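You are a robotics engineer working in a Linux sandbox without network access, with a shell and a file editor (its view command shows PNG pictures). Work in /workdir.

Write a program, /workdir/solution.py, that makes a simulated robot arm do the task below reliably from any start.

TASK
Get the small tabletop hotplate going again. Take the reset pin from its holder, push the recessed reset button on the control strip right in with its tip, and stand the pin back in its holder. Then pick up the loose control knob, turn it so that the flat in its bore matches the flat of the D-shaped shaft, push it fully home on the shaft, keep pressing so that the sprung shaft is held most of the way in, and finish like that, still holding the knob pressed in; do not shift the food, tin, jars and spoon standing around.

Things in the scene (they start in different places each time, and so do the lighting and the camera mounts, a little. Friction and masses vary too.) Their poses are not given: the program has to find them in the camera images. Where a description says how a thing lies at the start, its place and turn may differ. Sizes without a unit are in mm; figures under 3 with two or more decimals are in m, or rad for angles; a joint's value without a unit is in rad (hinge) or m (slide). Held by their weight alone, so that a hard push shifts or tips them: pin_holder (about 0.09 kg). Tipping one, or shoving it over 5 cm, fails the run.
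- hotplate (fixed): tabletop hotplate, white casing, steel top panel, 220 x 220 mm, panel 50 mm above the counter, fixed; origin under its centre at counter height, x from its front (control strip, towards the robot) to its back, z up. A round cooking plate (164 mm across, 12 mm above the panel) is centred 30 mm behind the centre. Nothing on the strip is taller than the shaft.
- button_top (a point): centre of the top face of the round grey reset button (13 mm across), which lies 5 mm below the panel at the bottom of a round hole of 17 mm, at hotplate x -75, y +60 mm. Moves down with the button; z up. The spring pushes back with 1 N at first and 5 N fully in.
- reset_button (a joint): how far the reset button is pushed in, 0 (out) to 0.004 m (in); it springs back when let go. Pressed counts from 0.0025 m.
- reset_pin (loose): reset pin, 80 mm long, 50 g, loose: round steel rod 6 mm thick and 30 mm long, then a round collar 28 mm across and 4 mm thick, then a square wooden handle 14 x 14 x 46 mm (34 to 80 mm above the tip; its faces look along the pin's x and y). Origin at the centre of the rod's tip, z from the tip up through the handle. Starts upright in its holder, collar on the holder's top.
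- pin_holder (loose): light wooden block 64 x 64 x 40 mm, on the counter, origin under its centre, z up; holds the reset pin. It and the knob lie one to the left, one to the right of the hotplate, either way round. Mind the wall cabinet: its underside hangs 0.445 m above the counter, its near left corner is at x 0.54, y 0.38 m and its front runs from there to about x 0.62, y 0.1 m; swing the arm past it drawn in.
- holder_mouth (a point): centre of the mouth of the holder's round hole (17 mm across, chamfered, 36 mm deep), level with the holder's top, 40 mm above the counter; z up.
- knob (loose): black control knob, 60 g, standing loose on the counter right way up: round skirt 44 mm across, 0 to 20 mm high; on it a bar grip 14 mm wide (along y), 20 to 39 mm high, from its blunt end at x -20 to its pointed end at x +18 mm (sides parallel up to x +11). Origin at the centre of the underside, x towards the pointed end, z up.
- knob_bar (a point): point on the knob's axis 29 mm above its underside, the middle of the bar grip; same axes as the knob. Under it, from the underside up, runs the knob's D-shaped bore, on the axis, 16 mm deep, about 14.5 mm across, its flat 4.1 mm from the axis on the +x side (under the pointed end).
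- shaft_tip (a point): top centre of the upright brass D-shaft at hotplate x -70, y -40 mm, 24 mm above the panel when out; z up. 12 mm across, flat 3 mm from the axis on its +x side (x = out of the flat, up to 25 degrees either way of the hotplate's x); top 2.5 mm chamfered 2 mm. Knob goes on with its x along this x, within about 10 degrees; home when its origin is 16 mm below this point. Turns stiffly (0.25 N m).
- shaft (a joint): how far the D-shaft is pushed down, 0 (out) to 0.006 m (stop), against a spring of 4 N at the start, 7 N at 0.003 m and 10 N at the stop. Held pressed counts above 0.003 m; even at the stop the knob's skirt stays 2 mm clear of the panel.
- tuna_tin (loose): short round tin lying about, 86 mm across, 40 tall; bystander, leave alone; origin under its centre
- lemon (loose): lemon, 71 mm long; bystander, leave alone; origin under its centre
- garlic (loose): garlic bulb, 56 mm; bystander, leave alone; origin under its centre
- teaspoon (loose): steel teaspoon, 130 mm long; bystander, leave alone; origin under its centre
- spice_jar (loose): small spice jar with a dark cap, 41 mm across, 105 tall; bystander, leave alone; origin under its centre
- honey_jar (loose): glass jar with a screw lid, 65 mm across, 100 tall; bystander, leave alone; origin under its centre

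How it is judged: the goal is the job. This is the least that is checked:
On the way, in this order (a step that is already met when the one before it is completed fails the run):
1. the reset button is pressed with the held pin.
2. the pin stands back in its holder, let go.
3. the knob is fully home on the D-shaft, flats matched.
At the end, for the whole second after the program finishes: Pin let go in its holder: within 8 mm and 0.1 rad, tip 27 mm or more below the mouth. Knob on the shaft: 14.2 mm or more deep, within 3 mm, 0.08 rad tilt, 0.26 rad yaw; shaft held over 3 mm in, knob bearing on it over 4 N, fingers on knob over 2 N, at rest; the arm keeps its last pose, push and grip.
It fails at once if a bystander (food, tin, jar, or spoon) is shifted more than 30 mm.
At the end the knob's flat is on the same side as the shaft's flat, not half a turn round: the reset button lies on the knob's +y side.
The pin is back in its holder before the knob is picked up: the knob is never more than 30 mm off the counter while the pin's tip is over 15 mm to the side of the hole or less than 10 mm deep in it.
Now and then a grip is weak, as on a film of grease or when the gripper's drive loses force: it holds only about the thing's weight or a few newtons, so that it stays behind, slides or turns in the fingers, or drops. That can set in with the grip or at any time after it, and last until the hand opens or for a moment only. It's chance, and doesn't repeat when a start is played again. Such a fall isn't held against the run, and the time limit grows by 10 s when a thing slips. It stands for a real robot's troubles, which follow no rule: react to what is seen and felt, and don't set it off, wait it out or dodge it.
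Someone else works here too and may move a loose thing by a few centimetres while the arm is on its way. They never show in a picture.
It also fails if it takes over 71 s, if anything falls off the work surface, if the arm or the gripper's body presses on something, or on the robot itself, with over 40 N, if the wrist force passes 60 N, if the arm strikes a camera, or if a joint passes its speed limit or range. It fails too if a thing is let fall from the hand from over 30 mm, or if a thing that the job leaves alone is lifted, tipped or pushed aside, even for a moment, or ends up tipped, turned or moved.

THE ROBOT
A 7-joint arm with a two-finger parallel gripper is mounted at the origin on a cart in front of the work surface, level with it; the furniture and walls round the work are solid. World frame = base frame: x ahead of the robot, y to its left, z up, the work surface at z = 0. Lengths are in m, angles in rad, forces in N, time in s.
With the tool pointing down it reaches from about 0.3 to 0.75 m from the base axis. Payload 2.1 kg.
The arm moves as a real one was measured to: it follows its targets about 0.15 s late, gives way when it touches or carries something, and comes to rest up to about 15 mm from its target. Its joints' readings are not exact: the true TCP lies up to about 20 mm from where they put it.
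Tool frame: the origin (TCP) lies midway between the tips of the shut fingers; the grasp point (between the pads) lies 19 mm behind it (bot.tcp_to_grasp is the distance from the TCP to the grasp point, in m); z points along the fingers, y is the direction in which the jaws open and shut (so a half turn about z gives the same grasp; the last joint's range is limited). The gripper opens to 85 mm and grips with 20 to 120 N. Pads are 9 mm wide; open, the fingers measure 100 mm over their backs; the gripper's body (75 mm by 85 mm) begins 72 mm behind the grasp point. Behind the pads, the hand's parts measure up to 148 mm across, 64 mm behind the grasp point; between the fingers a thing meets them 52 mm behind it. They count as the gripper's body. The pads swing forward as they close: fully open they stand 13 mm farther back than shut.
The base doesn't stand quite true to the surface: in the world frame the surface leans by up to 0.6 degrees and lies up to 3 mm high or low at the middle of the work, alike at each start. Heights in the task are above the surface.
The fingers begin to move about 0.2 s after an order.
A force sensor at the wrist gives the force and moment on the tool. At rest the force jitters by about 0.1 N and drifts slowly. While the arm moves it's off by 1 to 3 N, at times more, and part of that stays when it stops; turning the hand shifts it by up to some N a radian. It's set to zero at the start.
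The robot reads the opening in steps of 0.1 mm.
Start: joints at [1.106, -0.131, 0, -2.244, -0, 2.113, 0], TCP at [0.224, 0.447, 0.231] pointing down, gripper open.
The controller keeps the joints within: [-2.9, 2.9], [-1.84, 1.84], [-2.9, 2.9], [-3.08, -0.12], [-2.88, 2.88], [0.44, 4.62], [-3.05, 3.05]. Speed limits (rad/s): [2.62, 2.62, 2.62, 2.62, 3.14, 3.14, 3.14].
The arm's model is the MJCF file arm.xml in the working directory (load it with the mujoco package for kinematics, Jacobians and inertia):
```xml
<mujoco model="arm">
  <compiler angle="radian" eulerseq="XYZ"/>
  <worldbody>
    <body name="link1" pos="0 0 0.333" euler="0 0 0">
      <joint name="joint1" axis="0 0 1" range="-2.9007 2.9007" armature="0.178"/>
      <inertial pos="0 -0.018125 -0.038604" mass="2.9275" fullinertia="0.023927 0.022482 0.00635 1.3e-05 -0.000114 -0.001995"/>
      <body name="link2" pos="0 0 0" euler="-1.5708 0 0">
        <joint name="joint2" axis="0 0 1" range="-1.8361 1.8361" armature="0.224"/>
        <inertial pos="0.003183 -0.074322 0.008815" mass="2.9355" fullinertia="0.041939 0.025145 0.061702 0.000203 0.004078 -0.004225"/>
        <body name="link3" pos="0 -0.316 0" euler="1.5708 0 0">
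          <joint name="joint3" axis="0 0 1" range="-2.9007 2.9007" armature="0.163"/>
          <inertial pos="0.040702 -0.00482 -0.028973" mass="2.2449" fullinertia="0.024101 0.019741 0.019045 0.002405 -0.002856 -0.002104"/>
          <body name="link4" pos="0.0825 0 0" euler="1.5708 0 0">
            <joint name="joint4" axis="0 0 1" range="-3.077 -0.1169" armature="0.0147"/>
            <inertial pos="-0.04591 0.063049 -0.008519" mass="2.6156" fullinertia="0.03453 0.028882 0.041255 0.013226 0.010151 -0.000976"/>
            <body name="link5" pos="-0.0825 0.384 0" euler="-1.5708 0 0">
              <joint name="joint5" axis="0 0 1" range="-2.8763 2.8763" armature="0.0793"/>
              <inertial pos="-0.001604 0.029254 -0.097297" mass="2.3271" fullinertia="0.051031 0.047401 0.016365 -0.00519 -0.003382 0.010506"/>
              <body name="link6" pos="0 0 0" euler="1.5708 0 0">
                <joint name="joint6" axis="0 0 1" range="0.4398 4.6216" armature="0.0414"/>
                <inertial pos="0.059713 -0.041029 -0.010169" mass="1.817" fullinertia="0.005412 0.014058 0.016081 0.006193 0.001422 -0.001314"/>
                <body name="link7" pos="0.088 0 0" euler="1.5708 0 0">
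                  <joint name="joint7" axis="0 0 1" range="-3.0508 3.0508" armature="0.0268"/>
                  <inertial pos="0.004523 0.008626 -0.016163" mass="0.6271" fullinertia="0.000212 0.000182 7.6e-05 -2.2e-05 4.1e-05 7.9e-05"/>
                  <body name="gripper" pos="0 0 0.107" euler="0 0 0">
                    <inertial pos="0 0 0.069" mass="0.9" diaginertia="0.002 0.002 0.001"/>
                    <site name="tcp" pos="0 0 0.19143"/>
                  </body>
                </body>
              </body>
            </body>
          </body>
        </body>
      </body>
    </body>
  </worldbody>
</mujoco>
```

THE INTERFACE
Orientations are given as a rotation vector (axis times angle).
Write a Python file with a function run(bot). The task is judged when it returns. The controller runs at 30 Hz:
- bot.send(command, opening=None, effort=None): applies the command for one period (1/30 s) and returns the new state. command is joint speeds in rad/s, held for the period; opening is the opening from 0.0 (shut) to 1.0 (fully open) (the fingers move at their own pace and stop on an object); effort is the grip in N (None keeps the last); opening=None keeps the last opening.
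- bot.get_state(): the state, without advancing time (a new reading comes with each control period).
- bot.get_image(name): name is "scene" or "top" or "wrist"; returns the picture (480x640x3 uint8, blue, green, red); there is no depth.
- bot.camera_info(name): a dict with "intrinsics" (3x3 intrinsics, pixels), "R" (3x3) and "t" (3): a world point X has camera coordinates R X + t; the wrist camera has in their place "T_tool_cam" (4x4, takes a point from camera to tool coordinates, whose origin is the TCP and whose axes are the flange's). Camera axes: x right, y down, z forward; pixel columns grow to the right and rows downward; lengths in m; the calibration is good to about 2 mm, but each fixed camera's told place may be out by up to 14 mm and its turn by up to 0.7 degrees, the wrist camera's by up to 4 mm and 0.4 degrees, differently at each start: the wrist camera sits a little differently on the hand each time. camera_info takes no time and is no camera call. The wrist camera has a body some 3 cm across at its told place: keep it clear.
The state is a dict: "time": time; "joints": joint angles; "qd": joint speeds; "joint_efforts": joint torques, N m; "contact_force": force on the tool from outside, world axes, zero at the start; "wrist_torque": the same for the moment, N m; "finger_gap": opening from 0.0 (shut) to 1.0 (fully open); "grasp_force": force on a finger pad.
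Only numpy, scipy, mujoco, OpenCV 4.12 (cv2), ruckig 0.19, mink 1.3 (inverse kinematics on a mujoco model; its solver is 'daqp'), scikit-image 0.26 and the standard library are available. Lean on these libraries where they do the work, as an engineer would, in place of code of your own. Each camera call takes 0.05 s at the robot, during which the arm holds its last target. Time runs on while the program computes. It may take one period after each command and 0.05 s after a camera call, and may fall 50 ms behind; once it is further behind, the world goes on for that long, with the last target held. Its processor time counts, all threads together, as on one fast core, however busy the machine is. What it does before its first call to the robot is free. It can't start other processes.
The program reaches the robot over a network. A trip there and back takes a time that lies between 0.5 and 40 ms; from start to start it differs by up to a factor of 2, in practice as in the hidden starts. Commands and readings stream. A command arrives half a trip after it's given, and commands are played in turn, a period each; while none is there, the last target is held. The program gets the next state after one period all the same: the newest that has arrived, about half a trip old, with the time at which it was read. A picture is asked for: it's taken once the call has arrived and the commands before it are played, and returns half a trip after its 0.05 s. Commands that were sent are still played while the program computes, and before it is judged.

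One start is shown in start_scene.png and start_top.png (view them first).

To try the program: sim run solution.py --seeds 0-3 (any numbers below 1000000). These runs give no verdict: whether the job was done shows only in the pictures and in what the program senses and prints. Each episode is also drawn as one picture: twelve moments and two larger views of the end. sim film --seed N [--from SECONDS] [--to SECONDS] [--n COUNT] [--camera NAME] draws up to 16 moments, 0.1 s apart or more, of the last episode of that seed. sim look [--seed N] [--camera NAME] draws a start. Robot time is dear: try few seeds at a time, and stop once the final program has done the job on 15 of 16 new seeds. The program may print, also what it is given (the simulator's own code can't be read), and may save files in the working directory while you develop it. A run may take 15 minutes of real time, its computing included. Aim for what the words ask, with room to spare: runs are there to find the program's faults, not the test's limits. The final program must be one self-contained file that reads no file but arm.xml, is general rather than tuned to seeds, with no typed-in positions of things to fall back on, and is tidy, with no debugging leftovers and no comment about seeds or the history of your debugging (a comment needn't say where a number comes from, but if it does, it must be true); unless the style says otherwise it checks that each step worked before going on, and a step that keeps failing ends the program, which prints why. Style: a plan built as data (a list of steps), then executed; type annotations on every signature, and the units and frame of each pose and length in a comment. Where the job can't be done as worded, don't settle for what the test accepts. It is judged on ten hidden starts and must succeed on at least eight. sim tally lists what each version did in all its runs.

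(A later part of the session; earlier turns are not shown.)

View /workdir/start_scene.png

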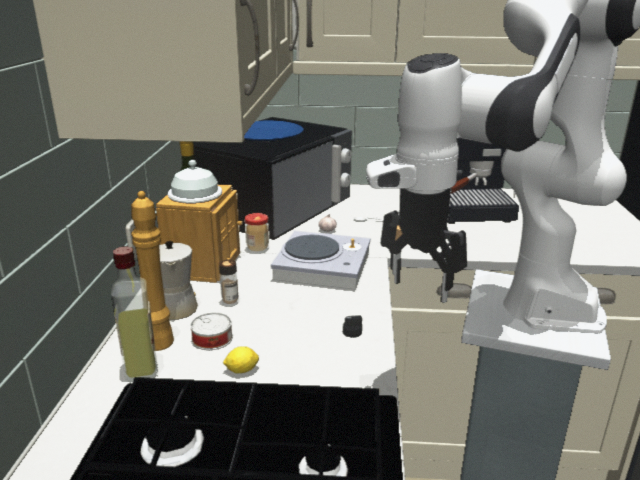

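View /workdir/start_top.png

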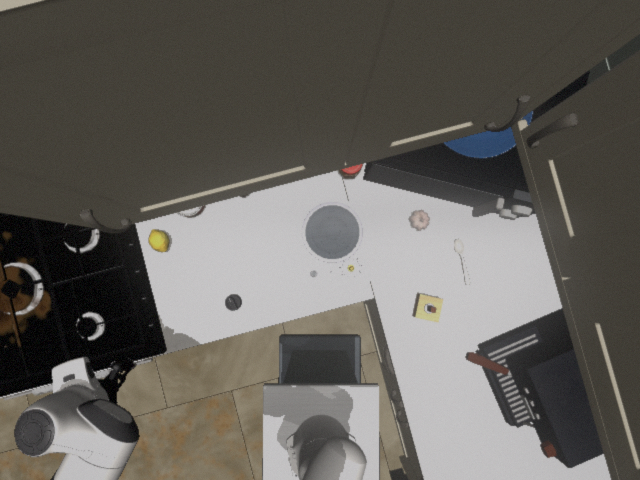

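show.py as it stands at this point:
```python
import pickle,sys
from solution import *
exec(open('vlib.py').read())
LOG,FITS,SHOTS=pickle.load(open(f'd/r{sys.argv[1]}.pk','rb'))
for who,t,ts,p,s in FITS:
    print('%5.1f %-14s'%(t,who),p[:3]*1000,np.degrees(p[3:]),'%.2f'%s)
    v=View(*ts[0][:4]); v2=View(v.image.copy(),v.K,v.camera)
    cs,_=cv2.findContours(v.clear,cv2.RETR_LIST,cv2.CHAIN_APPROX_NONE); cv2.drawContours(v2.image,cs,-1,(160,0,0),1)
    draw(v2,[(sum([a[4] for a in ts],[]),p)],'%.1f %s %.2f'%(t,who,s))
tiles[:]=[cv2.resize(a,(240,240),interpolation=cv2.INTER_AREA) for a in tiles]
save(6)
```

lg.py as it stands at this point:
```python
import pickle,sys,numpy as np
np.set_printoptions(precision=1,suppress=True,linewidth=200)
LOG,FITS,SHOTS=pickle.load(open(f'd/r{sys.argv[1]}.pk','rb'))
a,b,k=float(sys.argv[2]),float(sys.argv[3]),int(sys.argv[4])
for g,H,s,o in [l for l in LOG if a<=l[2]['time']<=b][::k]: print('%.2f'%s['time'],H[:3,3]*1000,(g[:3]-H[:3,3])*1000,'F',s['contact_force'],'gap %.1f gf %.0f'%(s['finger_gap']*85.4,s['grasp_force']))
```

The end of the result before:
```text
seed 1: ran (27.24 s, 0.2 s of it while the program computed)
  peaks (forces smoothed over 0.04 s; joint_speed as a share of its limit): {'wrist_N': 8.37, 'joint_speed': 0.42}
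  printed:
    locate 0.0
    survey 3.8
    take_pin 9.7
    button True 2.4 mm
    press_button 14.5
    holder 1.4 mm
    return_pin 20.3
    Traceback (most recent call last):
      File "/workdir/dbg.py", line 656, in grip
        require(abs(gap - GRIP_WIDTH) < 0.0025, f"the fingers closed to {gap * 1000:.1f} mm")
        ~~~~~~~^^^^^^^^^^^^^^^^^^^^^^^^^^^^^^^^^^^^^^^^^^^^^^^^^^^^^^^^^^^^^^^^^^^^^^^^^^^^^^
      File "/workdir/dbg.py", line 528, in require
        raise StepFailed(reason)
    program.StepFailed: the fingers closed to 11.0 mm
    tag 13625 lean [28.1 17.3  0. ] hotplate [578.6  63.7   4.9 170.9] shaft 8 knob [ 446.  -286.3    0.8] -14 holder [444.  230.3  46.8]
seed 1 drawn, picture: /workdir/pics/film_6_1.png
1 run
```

```bash
cd /workdir; python show.py 13625; python lg.py 13625 6.5 27 3
```

View /workdir/m.png

View /workdir/pics/film_6_1.png

```text
  1.9 survey         [ 1.6 -3.1  2.1] [0. 0. 0.] 0.83
  1.9 see_shaft      [522.8   4.9  74. ] [6.6 0.  0. ] 1.00
  2.8 see_shaft      [518.    7.3  74. ] [-9.  0.  0.] 1.00
  2.8 survey         [578.8  59.8   7.2] [9.8 0.  0. ] 0.91
  2.8 survey         [580.3  58.1   4.8] [ 9.8 -0.8 -1.7] 0.96
  3.8 see_shaft      [516.4  11.5  78.9] [8.3 0.  0. ] 0.96
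  5.4 see_holder     [444.3 229.9  46. ] [1. 0. 0.] 1.00
  5.4 see_pin        [443.8 229.5  16. ] [-9.6  0.   0. ] 0.74
  6.3 see_holder     [443.7 230.2  46.5] [1.1 0.  0. ] 1.00
  6.3 see_pin        [443.4 230.1  16.5] [-16.1   0.    0. ] 0.69
  9.7 see_held_pin   [ -0.8   0.  -32.1] [0. 0. 0.] 0.94
 11.7 see_held_pin   [ -0.8   0.  -32.2] [0. 0. 0.] 0.94
 11.7 see_shaft      [516.4  12.4  78.9] [-5.3  0.   0. ] 1.00
 16.0 see_held_pin   [ -0.8   0.  -32.1] [0. 0. 0.] 0.94
 16.0 see_holder     [443.9 230.2  47.1] [1.1 0.  0. ] 0.90
 17.1 see_held_pin   [ -0.8   0.  -32.1] [0. 0. 0.] 0.94
 17.1 see_holder     [443.4 230.2  46.6] [1.2 0.  0. ] 0.95
 20.3 see_holder     [444.  230.3  46.8] [1. 0. 0.] 0.98
 20.3 see_pin        [445.2 230.2  16.8] [-19.7   0.    0. ] 0.64
 22.4 see_knob       [ 446.3 -286.    -1.8] [0. 0. 0.] 0.93
 22.4 see_knob       [ 446.3 -286.    -1.6] [-14.   0.   0.] 0.92
 23.4 see_knob       [ 446.1 -286.4    0.2] [0. 0. 0.] 0.82
 23.4 see_knob       [ 446.  -286.3    0.8] [-14.   0.   0.] 0.80
6.53 [443.4 229.5 106.6] [ 0.3  0.1 -0.6] F [-4.5  0.2  0.2] gap 85.4 gf 0
6.62 [443.3 229.5 105.9] [ 0.3  0.3 -2.7] F [-4.1  0.4  0.3] gap 73.3 gf 0
6.72 [442.7 229.3 103.9] [ 0.8  0.7 -2.8] F [-4.7 -0.3  0.3] gap 58.2 gf 0
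6.83 [442.4 229.3 101.8] [ 1.1  0.8 -1.3] F [-5.3  0.8 -0.8] gap 44.6 gf 0
6.92 [442.7 229.7 101.1] [ 0.8  0.4 -0.6] F [-4.8  0.8 -0.2] gap 44.0 gf 0
7.03 [442.7 229.7 101. ] [ 0.8  0.4 -4.5] F [-4.5  0.7  0.3] gap 44.0 gf 0
7.12 [442.8 229.7  99.2] [ 0.7  0.4 -8.7] F [-5.2  1.   1.6] gap 44.0 gf 0
7.22 [442.6 229.6  92.8] [ 0.8  0.5 -8.3] F [-5.   0.  -0.2] gap 44.0 gf 0
7.33 [442.3 229.5  84.6] [ 1.1  0.6 -6.1] F [-5.3 -0.   0.3] gap 44.0 gf 0
7.42 [442.6 229.8  77. ] [ 0.8  0.3 -4.5] F [-5.1  0.5  0. ] gap 44.0 gf 0
7.53 [443.3 230.2  70.7] [ 0.2 -0.1 -4.2] F [-5.3  0.2  0.1] gap 44.0 gf 0
7.62 [443.7 230.6  64.9] [-0.1 -0.1  1.9] F [-4.9  0.4 -0.1] gap 44.0 gf 0
7.72 [443.5 230.6  60.3] [ 0.1 -0.1  6.4] F [-4.9  0.2 -1.5] gap 44.0 gf 0
7.83 [444.4 231.1  62. ] [-0.8 -0.6  4.8] F [-5.4  1.1  0.5] gap 44.0 gf 0
7.92 [445.7 231.7  64.9] [-2.1 -1.2  1.9] F [-5.   0.2  0.4] gap 31.9 gf 0
8.03 [445.3 231.4  66.1] [-1.7 -0.9  0.7] F [-4.6  0.7  0.4] gap 20.2 gf 0
8.12 [444.6 231.   65.9] [-0.9 -0.5  0.9] F [-4.4  0.6  0.3] gap 20.0 gf 0
8.22 [444.2 230.7  65.7] [-0.6 -0.3  0.5] F [-4.7  0.8  0.2] gap 20.0 gf 0
8.32 [444.  230.6  65.6] [-0.4 -0.1 -1.1] F [-4.7  0.8  0.3] gap 20.0 gf 0
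8.43 [443.1 230.1  65. ] [ 0.5  0.3 -2.2] F [-4.9  0.7  0.1] gap 20.0 gf 0
8.53 [442.  229.5  64. ] [ 1.7  0.9 -3.1] F [-5.   0.7 -0. ] gap 20.0 gf 0
8.62 [441.9 229.5  62.8] [ 1.8  0.9 -3.7] F [-4.7  1.   0.5] gap 20.0 gf 0
8.72 [442.3 229.9  61. ] [ 1.3  0.6 -3.6] F [-4.7  0.7 -0. ] gap 20.0 gf 0
8.82 [442.6 230.2  58.7] [ 1.   0.3 -3.1] F [-4.9  0.1  0.3] gap 20.0 gf 0
8.93 [442.9 230.4  56.3] [ 0.7  0.  -2.4] F [-5.2  0.6 -0.1] gap 20.0 gf 0
9.03 [443.1 230.7  54.3] [ 0.5 -0.2 -2.3] F [-4.7  0.1 -0.3] gap 20.0 gf 0
9.12 [443.3 230.9  52.5] [ 0.3 -0.4 -2.3] F [-5.   0.4  0.5] gap 20.0 gf 0
9.22 [443.9 231.2  52. ] [-0.3 -0.8 -2.5] F [-5.5  0.1  4.6] gap 20.0 gf 2
9.32 [444.  231.3  52.1] [-0.1 -0.   0.5] F [-5.6  0.2  3.8] gap 20.0 gf 2
9.43 [444.6 231.6  52.5] [-0.7 -0.4  0. ] F [-4.9  0.6  0. ] gap 20.0 gf 0
9.53 [444.8 231.7  52.7] [-0.9 -0.5 -0.1] F [-7.6 -1.2 11.9] gap 13.1 gf 38
9.62 [444.9 231.7  53. ] [-1.  -0.5 -0.5] F [-4.9  0.4 -0. ] gap 12.7 gf 58
9.78 [444.6 231.5  52.9] [-0.7 -0.3 -0.1] F [-4.4  0.7  0.7] gap 12.7 gf 58
9.88 [444.6 231.5  53. ] [-0.7 -0.3  4.2] F [-4.6  0.7 -0. ] gap 12.7 gf 58
9.98 [444.5 231.2  55.8] [-0.6 -0.  14.5] F [-4.8  0.8 -2.7] gap 12.7 gf 58
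10.08 [445.6 231.2  69.2] [-1.7  0.  20.5] F [-3.4  0.5 -2.1] gap 12.7 gf 58
10.18 [446.8 231.1  91.9] [-2.8  0.1 17.8] F [-4.4  1.4  0.9] gap 12.7 gf 58
10.28 [446.2 230.5 114.6] [-2.3  0.7  9.4] F [-3.5 -0.1  1.4] gap 12.7 gf 58
10.38 [444.5 229.5 128.5] [0.5 0.7 0.8] F [-4.8  0.7  1.9] gap 12.7 gf 58
10.48 [444.2 228.3 130.6] [ 6.4 -5.  -0.7] F [-5.2  1.6  0.3] gap 12.7 gf 58
10.58 [448.5 220.5 128.7] [  9.9 -13.8   1.1] F [-5.2  3.3 -1.1] gap 12.7 gf 58
10.68 [457.7 201.7 128.7] [  8.5 -19.9   1.2] F [-5.6  1.   0.1] gap 12.7 gf 58
10.78 [468.3 174.7 128.8] [  5.7 -20.2   1. ] F [-4.   2.8 -0.9] gap 12.7 gf 58
10.88 [477.2 146.5 128.2] [  4.6 -15.9   1.6] F [-4.7 -0.4 -1.1] gap 12.7 gf 58
10.98 [483.9 123.9 128.2] [ 5.6 -8.5  1.6] F [-4.2 -1.4  0. ] gap 12.7 gf 58
11.08 [489.7 111.5 129.6] [ 4.9 -2.   0.2] F [-5.5 -1.1  0.5] gap 12.7 gf 58
11.18 [493.6 108.9 131.3] [ 1.6  0.  -1.4] F [-4.1  0.1  0.2] gap 12.7 gf 58
11.28 [493.7 109.7 131.4] [ 1.5 -0.7 -1.5] F [-4.9  0.6 -0.3] gap 12.7 gf 58
11.38 [493.5 109.3 130.7] [ 1.7 -0.3 -0.9] F [-4.4  0.7 -0.2] gap 12.7 gf 58
11.48 [493.6 108.6 130. ] [ 1.6  0.3 -0.1] F [-4.5  0.2 -0.4] gap 12.7 gf 58
11.58 [494.1 108.7 129.9] [1.1 0.3 0. ] F [-4.4  0.4 -0.4] gap 12.7 gf 58
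11.74 [494.8 108.8 130.1] [ 0.4  0.1 -0.2] F [-4.5  0.2 -0.5] gap 12.7 gf 58
11.84 [494.8 108.8 130. ] [ 0.4  0.2 -2.5] F [-4.9  0.1 -0.1] gap 12.7 gf 58
11.94 [494.3 108.7 127.3] [ 0.9  0.5 -8.5] F [-4.5  0.1  1.3] gap 12.7 gf 58
12.04 [494.3 109.  117.6] [  0.9   0.6 -10.1] F [-4.1  0.6  0.4] gap 12.7 gf 58
12.14 [494.6 109.5 104.2] [ 0.6  0.3 -4.7] F [-4.5  1.2 -1.3] gap 12.7 gf 58
12.24 [495.1 109.9  95.3] [ 0.1 -0.   2.4] F [-4.9  0.9 -1.5] gap 12.7 gf 58
12.34 [495.8 110.1  95. ] [-0.7 -0.2  2.8] F [-4.6  0.2 -0.5] gap 12.7 gf 58
12.44 [496.3 110.3  95.9] [-1.1 -0.4  1.8] F [-4.9  0.3  0.3] gap 12.7 gf 58
12.54 [496.3 110.4  95.9] [-1.1 -0.5  1.8] F [-5.   0.6  0.2] gap 12.7 gf 58
12.64 [496.2 110.5  95.9] [-1.  -0.6  1.8] F [-5.1  0.7  0.1] gap 12.7 gf 58
12.74 [496.2 110.6  95.9] [-1.  -0.7  1.8] F [-5.1  0.6  0.4] gap 12.7 gf 58
12.84 [496.  110.5  95.9] [-0.8 -0.6  1.9] F [-4.7  0.8  0. ] gap 12.7 gf 58
12.94 [495.6 110.4  95.7] [-0.4 -0.5  2. ] F [-4.6  0.8 -0. ] gap 12.7 gf 58
13.04 [495.3 110.2  95.7] [-0.1 -0.4  2. ] F [-4.8  0.5  0.1] gap 12.7 gf 58
13.14 [495.2 110.1  95.8] [-0.  -0.2  1.9] F [-4.7  0.6 -0. ] gap 12.7 gf 58
13.24 [495.1 109.9  96.1] [ 0.  -0.   0.8] F [-4.6  0.5 -0.2] gap 12.7 gf 58
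13.34 [494.7 109.8  95.9] [ 0.5  0.1 -1.5] F [-4.1  0.5 -0.1] gap 12.7 gf 58
13.44 [492.8 109.1  94.4] [ 2.4  0.8 -2.5] F [-5.   0.6 -0.5] gap 12.7 gf 58
13.54 [491.6 108.9  92.8] [ 3.6  1.  -3.4] F [-4.7  0.7 -0.2] gap 12.7 gf 58
13.64 [491.9 109.1  91.1] [ 3.2  0.8 -4.2] F [-4.5  0.5 -0.4] gap 12.7 gf 58
13.74 [492.8 109.4  88.7] [ 2.4  0.5 -4.3] F [-4.4  0.5  0. ] gap 12.7 gf 58
13.84 [493.1 109.5  85.9] [ 2.1  0.4 -4. ] F [-5.3  0.4  1.6] gap 12.7 gf 58
13.94 [493.4 109.7  84.3] [ 1.8  0.2 -4.9] F [-5.9  0.4  3.3] gap 12.7 gf 58
14.04 [493.7 109.8  83.5] [ 1.5  0.1 -6.7] F [-5.9  0.1  4.8] gap 12.7 gf 59
14.14 [493.9 109.8  83.1] [ 1.3  0.1 -7.4] F [-7.1  0.   8.2] gap 12.7 gf 59
14.24 [493.9 109.8  83.1] [ 1.3  0.1 -7.6] F [-6.9  0.2  8.3] gap 12.7 gf 59
14.34 [493.9 109.8  83.1] [ 1.3  0.1 -7.6] F [-7.   0.2  8.4] gap 12.7 gf 59
14.44 [493.9 109.8  83.1] [ 1.3  0.1 -7.6] F [-7.   0.1  8.1] gap 12.7 gf 59
14.54 [493.9 109.8  83.1] [0. 0. 0.] F [-6.9  0.1  8.4] gap 12.7 gf 59
14.64 [494.1 109.9  83.7] [-0.3 -0.1  1.9] F [-6.   0.8  4.5] gap 12.7 gf 59
14.74 [495.1 110.1  86.7] [-1.3 -0.3  8.2] F [-5.2  0.1  0.8] gap 12.7 gf 58
14.84 [495.6 110.3  95.6] [-1.7 -0.5 13.7] F [-4.7  1.1 -1.1] gap 12.7 gf 58
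14.94 [495.8 110.3 109.8] [-1.9 -0.5 12.7] F [-5.2 -0.  -1.1] gap 12.7 gf 58
15.04 [495.8 109.9 123.7] [-3.   0.9  5.2] F [-4.7  0.4  0.7] gap 12.7 gf 58
15.14 [494.  110.6 130. ] [-6.8  7.2 -0.2] F [-3.7 -0.9  1.1] gap 12.7 gf 58
15.24 [486.4 118.  128.7] [-6.7 16.5  1.1] F [-4.2 -1.5 -0.9] gap 12.7 gf 58
15.34 [476.9 137.  127.1] [-4.8 22.1  2.7] F [-4.7 -1.7 -1.4] gap 12.7 gf 58
15.44 [469.1 164.9 127.6] [-4.5 21.2  2.2] F [-4.6 -0.1 -0.1] gap 12.7 gf 58
15.54 [461.2 193.2 129.8] [-4.2 16.4  0.1] F [-5.4  1.5 -0.4] gap 12.7 gf 58
15.64 [453.7 215.2 131.6] [-4.1  8.9 -1.7] F [-5.6  1.8 -0.7] gap 12.7 gf 58
15.74 [447.1 227.2 131.1] [-2.2  2.3 -1.2] F [-5.5  2.8 -0.8] gap 12.7 gf 58
15.84 [443.3 229.6 129.2] [1.1 0.4 0.6] F [-5.6  0.9 -1. ] gap 12.7 gf 58
15.94 [443.5 228.8 129.1] [0.9 1.2 0.8] F [-4.4  0.1 -0.5] gap 12.7 gf 58
16.11 [444.  229.1 129.5] [0.5 0.9 0.1] F [-5.1 -0.1 -0.1] gap 12.7 gf 58
16.21 [444.  229.1 129.4] [ 0.5  0.9 -4.1] F [-5.   0.3  0.3] gap 12.7 gf 58
16.31 [443.6 229.1 125.5] [  0.9   0.9 -10.9] F [-4.4  1.3  1.1] gap 12.7 gf 58
16.41 [443.2 229.2 113.6] [  1.4   0.7 -11. ] F [-4.3  0.6 -0.2] gap 12.7 gf 58
16.51 [443.1 229.7  99.5] [ 1.6  0.3 -4.3] F [-5.7 -0.1 -1.8] gap 12.7 gf 58
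16.61 [443.7 230.3  91.9] [ 1.  -0.3  2.1] F [-4.5  0.7 -1.7] gap 12.7 gf 58
16.71 [444.9 230.9  92.2] [-0.2 -1.   1.8] F [-4.9  0.6 -0.3] gap 12.7 gf 58
16.81 [446.2 231.7  93.3] [-1.6 -1.7  0.7] F [-4.8  0.5 -0.3] gap 12.7 gf 58
16.91 [445.9 231.6  93.2] [-1.3 -1.7  0.7] F [-4.7  0.3 -0.6] gap 12.7 gf 58
17.01 [445.3 231.5  93. ] [-0.7 -1.5  1. ] F [-5.   0.3 -0.3] gap 12.7 gf 58
17.18 [444.9 231.2  92.8] [-0.7 -1.2  0.7] F [-4.8  0.8 -0.4] gap 12.7 gf 58
17.27 [444.4 230.9  92.4] [-0.2 -1.   1.1] F [-5.1  0.4 -0.3] gap 12.7 gf 58
17.38 [444.2 230.8  92.3] [-0.1 -0.9  1.2] F [-4.7  0.4 -0.5] gap 12.7 gf 58
17.48 [444.3 230.7  92.2] [-0.1 -0.8  1.2] F [-4.6  0.5 -0.1] gap 12.7 gf 58
17.57 [444.2 230.5  92.2] [-0.  -0.6 -3.6] F [-4.5  0.8  0.1] gap 12.7 gf 58
17.68 [442.5 229.2  90.3] [ 1.7  0.8 -6.3] F [-4.8  0.7 -0.1] gap 12.7 gf 58
17.77 [441.  228.1  86.4] [ 3.1  1.9 -7.3] F [-5.2  0.7  0. ] gap 12.7 gf 58
17.88 [441.  228.1  81.5] [ 3.1  1.9 -7. ] F [-4.7  0.3 -0.1] gap 12.7 gf 58
17.98 [441.9 228.8  76.2] [ 2.3  1.2 -6.6] F [-4.9  0.7 -0.2] gap 12.7 gf 58
18.07 [442.3 229.2  70.6] [ 1.8  0.8 -6. ] F [-4.6  1.2  0.3] gap 12.7 gf 58
18.18 [442.7 229.3  65.2] [ 1.4  0.7 -5.2] F [-4.5  0.5 -0.2] gap 12.7 gf 58
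18.27 [443.  229.2  60.3] [ 1.1  0.8 -2.7] F [-4.2  0.9 -0.3] gap 12.7 gf 58
18.38 [443.2 229.3  56.8] [ 0.9  0.7 -1.7] F [-4.7  0.5 -0.3] gap 12.7 gf 58
18.48 [443.6 229.6  54.9] [ 0.5  0.4 -2.3] F [-5.   0.5 -0.1] gap 12.7 gf 58
18.57 [444.  229.8  53.3] [ 0.1  0.2 -3. ] F [-4.9  0.5 -0.4] gap 12.7 gf 58
18.68 [444.5 230.1  52.8] [-0.4 -0.2 -3.9] F [-5.1 -0.1  4.3] gap 12.7 gf 58
18.77 [444.5 230.2  52.8] [0. 0. 0.] F [-5.1 -0.2  3.9] gap 12.7 gf 58
18.88 [444.8 230.3  53. ] [-0.2 -0.1 -0.2] F [-4.7  0.4 -0.2] gap 12.7 gf 58
18.98 [445.2 230.5  53.3] [-0.7 -0.4 -0.5] F [-4.6  0.3 -0.2] gap 12.7 gf 58
19.07 [445.2 230.5  53.4] [-0.7 -0.3 -0.6] F [-4.6 -0.1  0.2] gap 24.8 gf 0
19.18 [445.  230.4  53.4] [-0.5 -0.2 -0.5] F [-4.9  0.   0.5] gap 39.8 gf 0
19.27 [444.8 230.2  53.3] [-0.2 -0.1 -0.5] F [-4.5  0.2  0.1] gap 44.0 gf 0
19.38 [444.8 230.2  53.3] [-0.2 -0.1 -0.2] F [-4.5  0.2  0.2] gap 44.0 gf 0
19.48 [444.8 230.2  53.4] [-0.3 -0.1  4.1] F [-4.7  0.  -0.2] gap 44.0 gf 0
19.57 [445.7 230.5  56.8] [-1.2 -0.3 13.8] F [-4.6  0.7 -1.7] gap 51.2 gf 0
19.68 [447.3 230.7  70.3] [-2.7 -0.5 19.7] F [-6.  -0.5 -0.5] gap 66.1 gf 0
19.77 [448.2 230.3  92.6] [-3.7 -0.2 17.3] F [-3.3 -1.   0.4] gap 81.2 gf 0
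19.88 [447.5 229.4 115. ] [-3.   0.8  9.1] F [-4.2  0.7  1.2] gap 85.4 gf 0
19.98 [445.8 228.5 128.9] [-1.3  1.7  0.5] F [-5.3  0.3  2.1] gap 85.4 gf 0
20.07 [444.9 228.3 131.1] [-0.4  1.9 -1.2] F [-5.   0.6  0.3] gap 85.4 gf 0
20.18 [443.1 227.6 129.5] [1.4 2.6 0.3] F [-4.9  0.7  0.1] gap 85.4 gf 0
20.38 [443.7 228.5 129.7] [0.9 1.6 0.2] F [-4.3  0.7  0.1] gap 85.4 gf 0
20.48 [443.8 228.7 129.7] [ 0.8 -0.9  0. ] F [-4.5  0.6 -0.3] gap 85.4 gf 0
20.58 [444.  227.3 129.4] [ 0.7 -9.5 -0.1] F [-4.9  1.2  0.4] gap 85.4 gf 0
20.68 [444.8 217.  127.9] [  0.3 -19.3   0.3] F [-5.7  2.3  0.8] gap 85.4 gf 0
20.78 [446.  194.  126.1] [ -0.5 -26.2   0.7] F [-4.5  1.4  0.6] gap 85.4 gf 0
20.88 [447.2 160.2 124.5] [ -1.2 -30.1   0.4] F [-6.1 -0.3 -0.1] gap 85.4 gf 0
20.98 [447.9 120.1 123.3] [ -1.2 -30.   -0.3] F [-4.2 -0.1 -0.5] gap 85.4 gf 0
21.08 [448.1  80.  121.8] [ -0.8 -29.8  -0.8] F [-5.2 -0.8 -0.5] gap 85.4 gf 0
21.18 [448.4  41.3 119.9] [ -0.5 -31.1  -0.8] F [-5.5  1.  -1.8] gap 85.4 gf 0
21.28 [448.7   2.1 118. ] [ -0.2 -31.9  -0.9] F [-3.4  0.6 -1.4] gap 85.4 gf 0
21.38 [448.3 -38.1 117.4] [  0.7 -31.7  -2.3] F [-4.4 -0.7 -0.2] gap 85.4 gf 0
21.48 [447.9 -78.4 117. ] [  1.8 -31.5  -3.8] F [-4.2 -0.  -1.2] gap 85.4 gf 0
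21.58 [ 448.2 -118.   115.7] [  2.1 -31.9  -4.6] F [-5.1 -0.6  0.1] gap 85.4 gf 0
21.68 [ 449.5 -157.3  113.5] [  1.3 -32.3  -4.3] F [-2.8  0.2  1. ] gap 85.4 gf 0
21.78 [ 451.3 -197.   110.7] [  0.1 -28.5  -3.3] F [-3.8 -0.5  0.3] gap 85.4 gf 0
21.88 [ 452.1 -233.2  108.1] [ -0.2 -19.5  -2. ] F [-4.8 -2.5  0.1] gap 85.4 gf 0
21.98 [ 451.9 -259.2  106.5] [  0.2 -10.6  -1.2] F [-4.1 -2.6  0.2] gap 85.4 gf 0
22.08 [ 451.7 -273.8  106. ] [ 0.5 -3.4 -1.1] F [-3.5 -1.6 -0.1] gap 85.4 gf 0
22.18 [ 451.6 -278.3  106.2] [ 0.6 -0.  -1.4] F [-3.8 -0.5  0.1] gap 85.4 gf 0
22.28 [ 451.7 -278.1  106.3] [ 0.5 -0.3 -1.4] F [-3.3  0.   0.4] gap 85.4 gf 0
22.44 [ 451.6 -278.   105.9] [ 0.6 -0.4 -1.1] F [-3.5  0.1  0.3] gap 85.4 gf 0
22.54 [ 451.4 -277.9  105.6] [ 0.5 -0.7 -2.9] F [-3.7  0.1  0.7] gap 85.4 gf 0
22.64 [ 451.1 -277.8  103.1] [-0.1 -2.1 -9.8] F [-4.1 -0.5  2.1] gap 85.4 gf 0
22.74 [ 450.4 -279.6   92.9] [ -1.   -2.4 -14.7] F [-3.7 -0.6  1.5] gap 85.4 gf 0
22.84 [ 448.8 -282.2   75. ] [ -1.1  -2.  -12.4] F [-4.3  1.   0.7] gap 85.4 gf 0
22.94 [ 447.4 -284.3   57.3] [-0.8 -1.3 -4.9] F [-4.7  0.5  0. ] gap 85.4 gf 0
23.04 [ 447.5 -285.4   47.7] [-1.1 -0.6  1.8] F [-4.9  0.2 -1.8] gap 85.4 gf 0
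23.14 [ 448.2 -285.9   47.6] [-1.9 -0.1  1.8] F [-4.7  0.3 -0.2] gap 85.4 gf 0
23.24 [ 448.6 -286.4   48.8] [-2.3  0.4  0.6] F [-4.2  0.5  0.4] gap 85.4 gf 0
23.34 [ 448.2 -286.3   48.6] [-1.9  0.3  0.8] F [-4.9  0.4  0.1] gap 85.4 gf 0
23.50 [ 447.5 -286.2   48.1] [-1.2  0.1  1. ] F [-4.6  0.6  0.1] gap 85.4 gf 0
23.60 [ 447.2 -286.2   48. ] [-1.1  0.  -1.8] F [-4.2  0.5  0.5] gap 85.4 gf 0
23.70 [ 445.4 -285.8   46.2] [ 0.6 -0.5 -2.4] F [-4.2  0.7 -0.3] gap 78.3 gf 0
23.80 [ 444.1 -285.4   45. ] [ 1.9 -0.9 -1.2] F [-4.6  0.4 -0.3] gap 63.3 gf 0
23.90 [ 444.5 -285.6   45.1] [ 1.5 -0.7 -3.3] F [-4.4  0.3 -0. ] gap 48.2 gf 0
24.00 [ 445.1 -285.9   44.6] [ 1.  -0.4 -8.8] F [-4.3  1.1  1. ] gap 44.0 gf 0
24.10 [ 445.5 -286.1   39.7] [ 0.5 -0.2 -9.9] F [-5.2  0.2  0.9] gap 44.0 gf 0
24.20 [ 445.4 -285.7   31.4] [ 0.2 -0.3  5.7] F [-4.7  0.2  0.7] gap 44.0 gf 0
24.30 [ 444.9 -285.3   27.4] [ 0.6 -0.7  9.7] F [-4.4  0.2 -0.6] gap 44.0 gf 0
24.40 [ 447.1 -286.8   32.4] [-1.6  0.8  4.7] F [-4.4  0.3 -0.5] gap 41.6 gf 0
24.50 [ 447.5 -287.2   37.6] [-2.   1.2 -0.5] F [-3.7  0.5  0.4] gap 26.8 gf 0
24.60 [ 446.6 -286.8   39. ] [-1.1  0.7 -1.9] F [-4.5  0.3  0.4] gap 20.0 gf 0
24.70 [ 445.1 -285.9   37.9] [ 0.4 -0.2 -0.8] F [-4.7  1.2  0.1] gap 20.0 gf 0
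24.80 [ 444.4 -285.4   37.4] [ 1.1 -0.6 -1.5] F [-4.4  0.5 -0. ] gap 20.0 gf 0
24.90 [ 444.3 -285.3   37.2] [ 1.2 -0.7 -2.9] F [-4.4  0.4  0.2] gap 20.0 gf 0
25.00 [ 444.2 -285.2   36. ] [ 1.3 -0.8 -3.5] F [-4.1  0.3  0.2] gap 20.0 gf 0
25.10 [ 444.4 -285.3   34.1] [ 1.1 -0.8 -3.2] F [-3.9  0.6  0.4] gap 20.0 gf 0
25.20 [ 444.7 -285.3   31.8] [ 0.8 -0.7 -2.4] F [-4.5  0.6  0.6] gap 20.0 gf 0
25.30 [ 445.  -285.4   29.8] [ 0.5 -0.6 -1.8] F [-4.3  0.7  0.3] gap 20.0 gf 0
25.40 [ 445.5 -285.7   29. ] [ 0.  -0.3 -2.1] F [-4.7  0.5  1. ] gap 20.0 gf 0
25.50 [ 445.7 -285.9   28.9] [-0.2 -0.1 -2.5] F [-5.3  1.2  3.3] gap 20.0 gf 2
25.60 [ 445.7 -285.9   28.9] [-0.  -0.   0.5] F [-5.5  1.3  3.4] gap 20.0 gf 2
25.70 [ 446.  -286.    29.1] [-0.3  0.1  0.3] F [-4.2  0.6  0. ] gap 20.0 gf 0
25.80 [ 446.1 -286.    29.1] [-0.4  0.1  0.3] F [-8.   1.7 13.8] gap 13.0 gf 20
25.90 [ 446.3 -286.3   29.6] [-0.6  0.3 -0.2] F [-4.6  1.  -0.7] gap 11.0 gf 60
```

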